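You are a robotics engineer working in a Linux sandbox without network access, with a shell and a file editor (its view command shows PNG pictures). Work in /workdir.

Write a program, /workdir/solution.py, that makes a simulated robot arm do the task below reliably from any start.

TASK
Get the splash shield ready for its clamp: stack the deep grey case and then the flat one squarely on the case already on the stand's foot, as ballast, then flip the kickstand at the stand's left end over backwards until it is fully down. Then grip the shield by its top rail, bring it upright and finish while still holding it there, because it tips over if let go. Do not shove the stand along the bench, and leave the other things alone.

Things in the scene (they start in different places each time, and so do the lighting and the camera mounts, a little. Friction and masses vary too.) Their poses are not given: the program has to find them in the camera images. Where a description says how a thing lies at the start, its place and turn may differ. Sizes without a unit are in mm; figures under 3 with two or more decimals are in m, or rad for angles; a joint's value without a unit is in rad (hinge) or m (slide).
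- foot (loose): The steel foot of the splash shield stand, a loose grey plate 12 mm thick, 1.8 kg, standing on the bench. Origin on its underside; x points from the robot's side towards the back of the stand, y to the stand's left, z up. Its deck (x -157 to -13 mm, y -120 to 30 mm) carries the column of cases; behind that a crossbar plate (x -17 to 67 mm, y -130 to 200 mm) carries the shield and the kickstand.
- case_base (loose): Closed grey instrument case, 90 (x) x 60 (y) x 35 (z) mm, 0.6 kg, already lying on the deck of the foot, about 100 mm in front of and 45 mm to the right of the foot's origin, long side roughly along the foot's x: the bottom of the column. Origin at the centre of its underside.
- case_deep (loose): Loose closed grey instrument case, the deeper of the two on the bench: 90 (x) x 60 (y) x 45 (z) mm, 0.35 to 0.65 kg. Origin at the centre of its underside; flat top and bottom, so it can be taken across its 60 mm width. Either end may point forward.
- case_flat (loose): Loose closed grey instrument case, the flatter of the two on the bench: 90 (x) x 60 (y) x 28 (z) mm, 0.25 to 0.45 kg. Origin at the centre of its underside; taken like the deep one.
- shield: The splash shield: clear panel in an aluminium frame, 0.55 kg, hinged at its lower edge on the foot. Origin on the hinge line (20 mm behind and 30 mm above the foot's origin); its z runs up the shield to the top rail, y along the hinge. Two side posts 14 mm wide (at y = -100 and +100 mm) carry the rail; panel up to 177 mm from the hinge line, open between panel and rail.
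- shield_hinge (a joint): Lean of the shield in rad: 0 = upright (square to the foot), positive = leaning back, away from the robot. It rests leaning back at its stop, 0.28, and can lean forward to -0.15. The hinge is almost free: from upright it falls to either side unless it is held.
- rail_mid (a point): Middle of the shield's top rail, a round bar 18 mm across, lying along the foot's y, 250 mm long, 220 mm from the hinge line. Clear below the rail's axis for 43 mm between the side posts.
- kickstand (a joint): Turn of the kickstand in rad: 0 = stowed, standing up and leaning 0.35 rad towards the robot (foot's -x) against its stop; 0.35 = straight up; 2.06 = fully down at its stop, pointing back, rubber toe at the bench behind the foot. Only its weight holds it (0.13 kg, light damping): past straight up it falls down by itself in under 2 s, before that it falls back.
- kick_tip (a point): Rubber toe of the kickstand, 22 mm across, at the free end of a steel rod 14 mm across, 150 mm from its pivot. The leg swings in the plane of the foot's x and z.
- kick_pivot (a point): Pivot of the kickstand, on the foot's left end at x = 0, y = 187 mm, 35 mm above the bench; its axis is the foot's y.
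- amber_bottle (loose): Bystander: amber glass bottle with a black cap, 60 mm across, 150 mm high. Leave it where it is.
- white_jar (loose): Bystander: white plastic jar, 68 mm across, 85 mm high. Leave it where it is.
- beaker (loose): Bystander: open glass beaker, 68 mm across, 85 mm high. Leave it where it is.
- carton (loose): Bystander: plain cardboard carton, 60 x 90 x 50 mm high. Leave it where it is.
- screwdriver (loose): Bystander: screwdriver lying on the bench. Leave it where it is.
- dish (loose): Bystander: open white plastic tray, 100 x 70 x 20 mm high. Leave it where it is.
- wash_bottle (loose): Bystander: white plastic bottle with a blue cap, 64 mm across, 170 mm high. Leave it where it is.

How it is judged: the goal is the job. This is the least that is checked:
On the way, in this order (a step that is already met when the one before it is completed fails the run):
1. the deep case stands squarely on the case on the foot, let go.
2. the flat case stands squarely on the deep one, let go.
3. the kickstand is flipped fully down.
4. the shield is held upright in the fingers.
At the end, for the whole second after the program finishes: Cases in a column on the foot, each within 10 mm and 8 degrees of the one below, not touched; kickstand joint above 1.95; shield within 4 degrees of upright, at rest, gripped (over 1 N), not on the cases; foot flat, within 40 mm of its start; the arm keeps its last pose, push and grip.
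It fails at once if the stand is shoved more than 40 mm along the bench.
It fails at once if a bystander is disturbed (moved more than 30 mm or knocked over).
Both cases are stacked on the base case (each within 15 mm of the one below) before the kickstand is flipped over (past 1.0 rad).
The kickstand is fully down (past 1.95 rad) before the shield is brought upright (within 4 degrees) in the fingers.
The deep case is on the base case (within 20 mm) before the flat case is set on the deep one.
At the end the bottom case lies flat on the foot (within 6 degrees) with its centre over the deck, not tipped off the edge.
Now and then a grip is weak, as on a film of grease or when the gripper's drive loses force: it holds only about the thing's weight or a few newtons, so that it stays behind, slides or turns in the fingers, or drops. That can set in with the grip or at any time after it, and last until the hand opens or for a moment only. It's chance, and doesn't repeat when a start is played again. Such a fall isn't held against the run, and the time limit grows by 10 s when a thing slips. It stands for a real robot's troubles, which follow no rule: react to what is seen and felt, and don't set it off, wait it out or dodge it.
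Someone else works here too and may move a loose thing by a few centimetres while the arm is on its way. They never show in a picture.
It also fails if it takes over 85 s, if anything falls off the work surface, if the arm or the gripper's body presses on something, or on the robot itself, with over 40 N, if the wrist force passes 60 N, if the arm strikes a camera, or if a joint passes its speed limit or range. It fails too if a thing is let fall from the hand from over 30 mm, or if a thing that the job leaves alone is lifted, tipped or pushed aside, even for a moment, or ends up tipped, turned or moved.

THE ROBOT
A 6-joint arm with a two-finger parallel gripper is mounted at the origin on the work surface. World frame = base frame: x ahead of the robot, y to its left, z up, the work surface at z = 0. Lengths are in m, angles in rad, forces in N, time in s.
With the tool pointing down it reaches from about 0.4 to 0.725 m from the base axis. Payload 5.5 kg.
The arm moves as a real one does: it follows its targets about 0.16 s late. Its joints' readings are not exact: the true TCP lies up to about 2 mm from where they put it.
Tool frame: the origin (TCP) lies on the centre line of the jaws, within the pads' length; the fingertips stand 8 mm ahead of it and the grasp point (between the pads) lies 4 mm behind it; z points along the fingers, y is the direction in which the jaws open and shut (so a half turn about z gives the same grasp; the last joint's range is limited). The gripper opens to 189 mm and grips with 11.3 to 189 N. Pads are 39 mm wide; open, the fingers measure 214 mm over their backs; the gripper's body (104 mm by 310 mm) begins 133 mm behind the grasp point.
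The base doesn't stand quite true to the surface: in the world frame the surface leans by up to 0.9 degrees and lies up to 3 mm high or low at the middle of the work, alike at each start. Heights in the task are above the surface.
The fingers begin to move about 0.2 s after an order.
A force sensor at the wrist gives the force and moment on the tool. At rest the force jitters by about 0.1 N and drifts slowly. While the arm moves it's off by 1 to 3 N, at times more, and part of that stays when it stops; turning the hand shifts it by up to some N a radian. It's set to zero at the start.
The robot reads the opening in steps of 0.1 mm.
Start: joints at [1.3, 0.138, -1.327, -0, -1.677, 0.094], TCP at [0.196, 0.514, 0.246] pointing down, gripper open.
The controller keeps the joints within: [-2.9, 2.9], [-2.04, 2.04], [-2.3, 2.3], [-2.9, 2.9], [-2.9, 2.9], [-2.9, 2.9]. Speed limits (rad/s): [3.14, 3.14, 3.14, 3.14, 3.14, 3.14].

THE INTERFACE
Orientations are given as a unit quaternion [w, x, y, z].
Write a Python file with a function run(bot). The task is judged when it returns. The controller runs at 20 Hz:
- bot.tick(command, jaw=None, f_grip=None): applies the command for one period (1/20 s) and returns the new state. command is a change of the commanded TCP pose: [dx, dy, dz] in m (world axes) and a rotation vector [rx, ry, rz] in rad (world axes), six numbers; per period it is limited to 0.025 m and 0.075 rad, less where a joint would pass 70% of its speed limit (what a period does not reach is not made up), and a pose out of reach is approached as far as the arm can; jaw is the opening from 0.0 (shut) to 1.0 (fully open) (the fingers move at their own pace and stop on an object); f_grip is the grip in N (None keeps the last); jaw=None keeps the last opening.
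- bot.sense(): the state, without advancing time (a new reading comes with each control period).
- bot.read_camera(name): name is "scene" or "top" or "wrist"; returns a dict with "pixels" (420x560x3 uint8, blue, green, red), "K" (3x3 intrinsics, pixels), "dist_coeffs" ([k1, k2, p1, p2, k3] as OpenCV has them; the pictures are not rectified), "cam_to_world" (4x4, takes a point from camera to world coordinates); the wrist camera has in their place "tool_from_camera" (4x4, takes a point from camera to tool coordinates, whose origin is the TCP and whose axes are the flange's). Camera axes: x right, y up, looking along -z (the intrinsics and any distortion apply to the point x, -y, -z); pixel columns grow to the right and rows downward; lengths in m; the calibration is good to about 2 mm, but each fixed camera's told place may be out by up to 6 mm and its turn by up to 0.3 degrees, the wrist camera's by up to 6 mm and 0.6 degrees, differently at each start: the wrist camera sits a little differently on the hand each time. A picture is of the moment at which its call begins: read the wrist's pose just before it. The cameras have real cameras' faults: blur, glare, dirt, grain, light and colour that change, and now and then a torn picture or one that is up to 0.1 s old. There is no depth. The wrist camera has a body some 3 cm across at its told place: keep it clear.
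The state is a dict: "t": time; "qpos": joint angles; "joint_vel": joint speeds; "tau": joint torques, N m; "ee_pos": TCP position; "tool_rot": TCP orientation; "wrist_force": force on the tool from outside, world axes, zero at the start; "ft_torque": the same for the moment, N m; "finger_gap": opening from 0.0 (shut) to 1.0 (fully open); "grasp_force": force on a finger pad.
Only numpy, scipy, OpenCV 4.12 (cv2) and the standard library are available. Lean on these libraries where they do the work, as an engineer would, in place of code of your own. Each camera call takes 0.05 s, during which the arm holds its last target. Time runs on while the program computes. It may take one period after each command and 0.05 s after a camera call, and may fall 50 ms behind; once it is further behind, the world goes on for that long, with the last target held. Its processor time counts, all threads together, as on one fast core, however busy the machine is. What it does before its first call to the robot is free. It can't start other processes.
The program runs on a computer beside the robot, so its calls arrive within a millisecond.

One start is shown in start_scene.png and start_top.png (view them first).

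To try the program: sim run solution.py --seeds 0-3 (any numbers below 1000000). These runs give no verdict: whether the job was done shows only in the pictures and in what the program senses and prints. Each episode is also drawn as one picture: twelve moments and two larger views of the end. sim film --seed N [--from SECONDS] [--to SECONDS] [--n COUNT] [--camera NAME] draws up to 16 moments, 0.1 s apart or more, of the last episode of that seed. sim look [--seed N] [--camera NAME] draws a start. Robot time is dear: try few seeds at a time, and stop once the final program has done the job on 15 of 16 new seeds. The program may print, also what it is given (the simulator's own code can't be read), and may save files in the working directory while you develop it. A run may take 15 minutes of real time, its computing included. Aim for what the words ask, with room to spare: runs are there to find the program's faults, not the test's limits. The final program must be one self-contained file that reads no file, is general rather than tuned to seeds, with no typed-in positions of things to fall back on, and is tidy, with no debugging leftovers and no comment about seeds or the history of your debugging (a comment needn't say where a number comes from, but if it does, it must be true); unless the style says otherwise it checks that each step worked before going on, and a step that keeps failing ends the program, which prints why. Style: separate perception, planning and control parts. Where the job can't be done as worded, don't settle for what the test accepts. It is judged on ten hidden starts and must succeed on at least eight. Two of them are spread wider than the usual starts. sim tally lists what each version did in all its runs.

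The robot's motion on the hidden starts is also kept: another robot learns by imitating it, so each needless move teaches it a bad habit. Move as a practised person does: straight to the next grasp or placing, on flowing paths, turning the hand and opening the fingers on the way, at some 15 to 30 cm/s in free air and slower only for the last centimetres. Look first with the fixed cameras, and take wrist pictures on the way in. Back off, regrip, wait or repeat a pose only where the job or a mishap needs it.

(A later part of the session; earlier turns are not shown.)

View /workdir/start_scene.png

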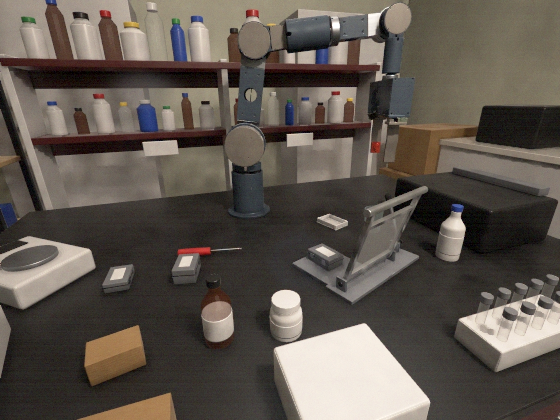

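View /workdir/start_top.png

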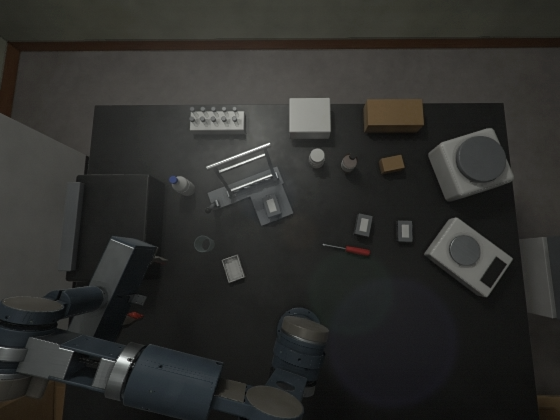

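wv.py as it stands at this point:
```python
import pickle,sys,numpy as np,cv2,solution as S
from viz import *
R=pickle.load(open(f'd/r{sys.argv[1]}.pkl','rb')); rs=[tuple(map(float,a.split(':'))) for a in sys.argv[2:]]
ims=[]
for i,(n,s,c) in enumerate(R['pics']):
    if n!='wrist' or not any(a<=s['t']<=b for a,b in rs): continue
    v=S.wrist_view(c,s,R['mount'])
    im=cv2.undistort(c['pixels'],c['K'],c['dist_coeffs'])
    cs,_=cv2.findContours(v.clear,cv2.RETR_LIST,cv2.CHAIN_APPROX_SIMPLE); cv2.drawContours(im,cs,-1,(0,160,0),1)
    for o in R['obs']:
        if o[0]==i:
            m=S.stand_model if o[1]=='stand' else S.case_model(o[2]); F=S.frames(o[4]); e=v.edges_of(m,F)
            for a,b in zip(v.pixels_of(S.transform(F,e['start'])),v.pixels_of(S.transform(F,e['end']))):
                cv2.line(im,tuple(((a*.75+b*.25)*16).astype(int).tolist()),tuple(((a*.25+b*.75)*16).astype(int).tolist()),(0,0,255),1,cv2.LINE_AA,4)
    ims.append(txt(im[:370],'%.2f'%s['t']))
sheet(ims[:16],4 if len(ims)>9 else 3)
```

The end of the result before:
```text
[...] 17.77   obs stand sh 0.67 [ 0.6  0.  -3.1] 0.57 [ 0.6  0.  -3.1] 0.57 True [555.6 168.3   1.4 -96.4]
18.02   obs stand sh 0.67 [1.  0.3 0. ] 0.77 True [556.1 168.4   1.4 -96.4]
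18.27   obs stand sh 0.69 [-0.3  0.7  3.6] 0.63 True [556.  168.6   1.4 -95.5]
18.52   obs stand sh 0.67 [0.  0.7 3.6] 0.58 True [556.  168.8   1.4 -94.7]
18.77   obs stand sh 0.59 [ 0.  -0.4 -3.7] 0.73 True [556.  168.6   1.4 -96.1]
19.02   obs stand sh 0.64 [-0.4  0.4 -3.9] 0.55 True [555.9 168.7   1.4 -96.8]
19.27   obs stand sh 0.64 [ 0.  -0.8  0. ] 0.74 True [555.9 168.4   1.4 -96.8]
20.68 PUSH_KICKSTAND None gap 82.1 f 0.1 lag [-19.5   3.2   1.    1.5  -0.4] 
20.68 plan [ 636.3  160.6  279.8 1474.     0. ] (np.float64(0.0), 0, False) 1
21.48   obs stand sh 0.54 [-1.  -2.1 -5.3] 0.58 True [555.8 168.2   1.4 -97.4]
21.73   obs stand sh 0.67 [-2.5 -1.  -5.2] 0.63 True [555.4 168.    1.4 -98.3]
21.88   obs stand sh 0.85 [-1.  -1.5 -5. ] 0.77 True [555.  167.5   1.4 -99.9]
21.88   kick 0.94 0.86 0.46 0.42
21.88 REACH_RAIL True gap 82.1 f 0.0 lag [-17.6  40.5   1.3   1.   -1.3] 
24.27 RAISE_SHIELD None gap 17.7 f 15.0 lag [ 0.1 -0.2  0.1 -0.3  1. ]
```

```bash
cd /workdir; head -40 d/r9.txt; grep -h -e kick -e STANDS -e plan d/r{9,12,15}.txt; python3 wv.py 0 2.7:3 4:4.8 7.8:8.6 12.1:12.4 13.5:13.6 15.2:15.3
```

View /workdir/m.png

View /workdir/pics/film_23_0.png

```text
0.00 pair [  355.7  -298.6     0.6 -1391.4] 2.08 [ 596.1 -399.6    2.3 1511.2] 2.15
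0.00 plan [  355.7  -298.6    92.6 -1391.4     0. ] (np.float64(0.0), 0.14, False) 17
1.52   obs stand sh 0.54 [-5.1 -1.1 17.3] 0.72 True [499.2 211.9   1.  442. ]
1.52   obs base case sh 0.90 [ 0.6 -2.4 23.2] 0.97 True [428.  131.7  13.  533.4]
1.77   obs stand sh 0.69 [ 0.  -0.5  0. ] 0.92 True [499.2 211.5   1.  442. ]
1.77   obs base case sh 1.00 [-0.6 -0.6 21.8] 0.96 True [427.6 131.4  13.  546.8]
2.02   obs stand sh 0.79 [-1.  -0.5  0. ] 1.02 True [498.6 211.1   1.  442. ]
2.02   obs base case sh 1.00 [-0.5  0.   0. ] 1.09 True [427.3 131.4  13.  546.8]
2.27   obs stand sh 0.82 [-0.9 -0.9 -4.7] 1.01 True [498.1 210.7   1.  439.6]
2.27   obs base case sh 1.00 [ -1.    0.  -19.3] 1.16 True [426.8 131.4  13.  536.3]
2.52   obs stand sh 0.72 [-0.4 -0.9  0. ] 0.98 True [497.9 210.3   1.  439.6]
2.52   obs base case sh 1.00 [-1.5  0.5  0. ] 1.12 True [426.1 131.6  13.  536.3]
2.77   obs stand sh 0.77 [-1.3 -0.4  0. ] 1.02 True [497.4 210.1   1.  439.6]
2.77   obs base case sh 1.00 [-1.4 -0.5  0. ] 1.11 True [425.5 131.4  13.  536.3]
3.02   obs stand sh 0.82 [-1.3 -0.4  0. ] 1.02 True [496.9 210.    1.  439.6]
3.02   obs base case sh 1.00 [-0.9  0.   0. ] 1.26 True [425.1 131.4  13.  536.3]
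3.27   obs stand sh 0.85 [-1.3  0.   0. ] 1.05 True [496.5 210.    1.  439.6]
3.27   obs base case sh 1.00 [ -1.4   0.  -17.5] 1.02 True [424.7 131.4  13.  531.7]
3.52   obs stand sh 0.79 [-0.9 -0.5  0. ] 1.05 True [496.2 209.8   1.  439.6]
3.52   obs base case sh 1.00 [ 0.5  1.4 17.7] 0.82 [ 0.5  1.4 17.7] 0.82 True [424.8 131.6  13.  534.5]
3.77   obs stand sh 0.72 [-1.4  0.5  0. ] 0.92 True [495.9 209.9   1.  439.6]
3.77   obs base case sh 0.80 [0.  0.5 0. ] 0.52 [ 28.1 -49.1 -18.2] 0.47 True [424.8 131.6  13.  534.5]
4.02   obs stand sh 0.59 [-2.   0.5  0. ] 0.79 True [495.6 210.    1.  439.6]
4.77   obs deep case sh 1.00 [-1.9 -5.2 28.5] 1.13 True [  348.8  -304.9     0.6 -1362.9]
5.02   obs deep case sh 1.00 [-7.  -6.7 12.7] 0.46 [-19.6  -9.7   0. ] 0.91 False [  348.8  -304.9     0.6 -1362.9]
5.17   obs deep case sh 0.95 [ -7.6  -6.3 -12.1] 0.37 [-20.   -9.2   0. ] 1.01 True [  328.8  -314.2     0.6 -1362.9]
5.32   obs deep case sh 0.90 [0.6 0.6 0. ] 0.89 True [  329.1  -313.8     0.6 -1362.9]
5.47   obs deep case sh 0.95 [ 0.   0.6 11.6] 1.19 True [  329.1  -313.4     0.6 -1355.4]
6.37 PICK True gap 60.2 f 24.9 lag [0.2 0.1 0.7 0.  0.2] 
6.37 plan [424.8 131.6  97.6 534.5   0. ] (np.float64(0.0), -0.03, False) 2
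6.67    hand [ -1.   -0.2 -27.7  -9.5] True [ -1.   -0.2 -27.7  -9.5] 0.89 [  1.   -0.3 -23.3   0. ] 0.98
6.92    hand [ -1.   -0.2 -27.7  -9.5] False [ -1.5  -1.  -27.7   9.5] 0.29 [ -2.5  -0.8 -30.   -9.5] 0.29
7.17    hand [ -1.   -0.2 -27.7  -9.5] False [ -1.7  -1.  -27.7  19. ] 0.27 [ -2.5  -0.2 -30.   -9.5] 0.24
7.42    hand [ -0.5  -0.2 -27.7 -28.5] True [ -0.5  -0.2 -27.7 -28.5] 0.58 [  0.8  -0.2 -25.4  -9.5] 0.60
7.67    hand [ -0.5  -0.2 -27.7 -28.5] False [ -0.2  -0.5 -27.7 -19. ] 0.21 [  0.5  -0.5 -26.4 -28.5] 0.22
7.92    hand [ -0.7   0.  -27.7 -38. ] True [ -0.7   0.  -27.7 -38. ] 0.75 [  0.8  -0.2 -23.9 -28.5] 0.80
8.17    hand [ -0.7  -0.2 -27.7 -28.5] True [ -0.7  -0.2 -27.7 -28.5] 0.79 [  2.1  -0.3 -20.8 -38. ] 0.80
8.42    hand [ -0.2  -0.2 -27.7  -9.5] True [ -0.2  -0.2 -27.7  -9.5] 0.86 [  1.6  -0.2 -22.3 -28.5] 0.95
8.42   obs base case sh 0.85 [-6.2  1.2 15.6] 0.33 [-6.2  1.2 15.6] 0.33 False [424.8 131.6  13.  534.5]
8.57   obs base case sh 1.00 [-5.5  1.6 14.9] 0.33 [-5.5  1.6 14.9] 0.33 True [419.4 133.2  13.  549.4]
0.00 plan [  355.7  -298.6    92.6 -1391.4     0. ] (np.float64(0.0), 0.14, False) 17
6.37 plan [424.8 131.6  97.6 534.5   0. ] (np.float64(0.0), -0.03, False) 2
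11.72 STANDS True [ 0.6  0.4 35.   9.5]
11.72 plan [ 591.1 -400.7   89.3 1511.2    0. ] (np.float64(0.03), 0, False) 6
15.57 plan [422.1 134.3 137.9 517.9   0. ] (np.float64(0.0), 0, False) 1
19.62 STANDS True [ 0.2  0.2 45.   0. ]
19.62 plan [ 291.2  320.9  170.9 2009.6    0. ] (np.float64(0.0), 0, False) 1
22.82 plan [ 569.1  245.6  279.4 2010.7    0. ] (np.float64(0.0), 0, False) 1
24.02   kick 1.03 0.93 0.32 0.22
0.00 plan [ 547.9 -266.1   93.9  512.7    0. ] (np.float64(0.0), 0.03, False) 3
5.15 plan [420.4 195.5  97.8 232.9   0. ] (np.float64(0.0), 0, False) 1
8.70 STANDS True [ 0.5  0.3 35.   9.4]
8.70 plan [  507.7   -92.5    88.4 -1024.      0. ] (np.float64(0.03), 0, False) 6
12.00 plan [421.  197.  137.7 248.8   0. ] (np.float64(0.0), 0, False) 1
15.45 STANDS True [ 0.1  0.2 45.   0. ]
15.45 plan [ 312.9  406.9  170.8 1891.2    0. ] (np.float64(0.0), 0, False) 1
18.85 plan [ 579.   298.2  279.3 1892.1    0. ] (np.float64(0.0), 0, False) 1
20.05   kick 0.82 1.17 0.36 0.34
0.00 plan [ 531.7 -371.2   93.9 -241.7    0. ] (np.float64(0.0), 0.06, False) 5
5.83 plan [ 447.5   63.4   98.4 -225.8    0. ] (np.float64(0.0), 0, False) 1
9.13 STANDS True [  0.4  -0.4  35.  -18.7]
9.13 plan [ 593.6 -223.1   89.1 1208.3    0. ] (np.float64(0.03), 0, False) 6
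12.68 plan [ 447.9   63.9  138.3 -231.7    0. ] (np.float64(0.0), 0, False) 1
16.43 STANDS True [ 0.3 -0.  45.   9.8]
16.43 plan [ 450.8  301.9  171.4 1399.3    0. ] (np.float64(0.0), 0, False) 1
19.83 plan [ 634.5   79.6  279.9 1399.1    0. ] (np.float64(0.0), 0, False) 1
21.03   kick 0.99 0.91 0.20 0.56
```

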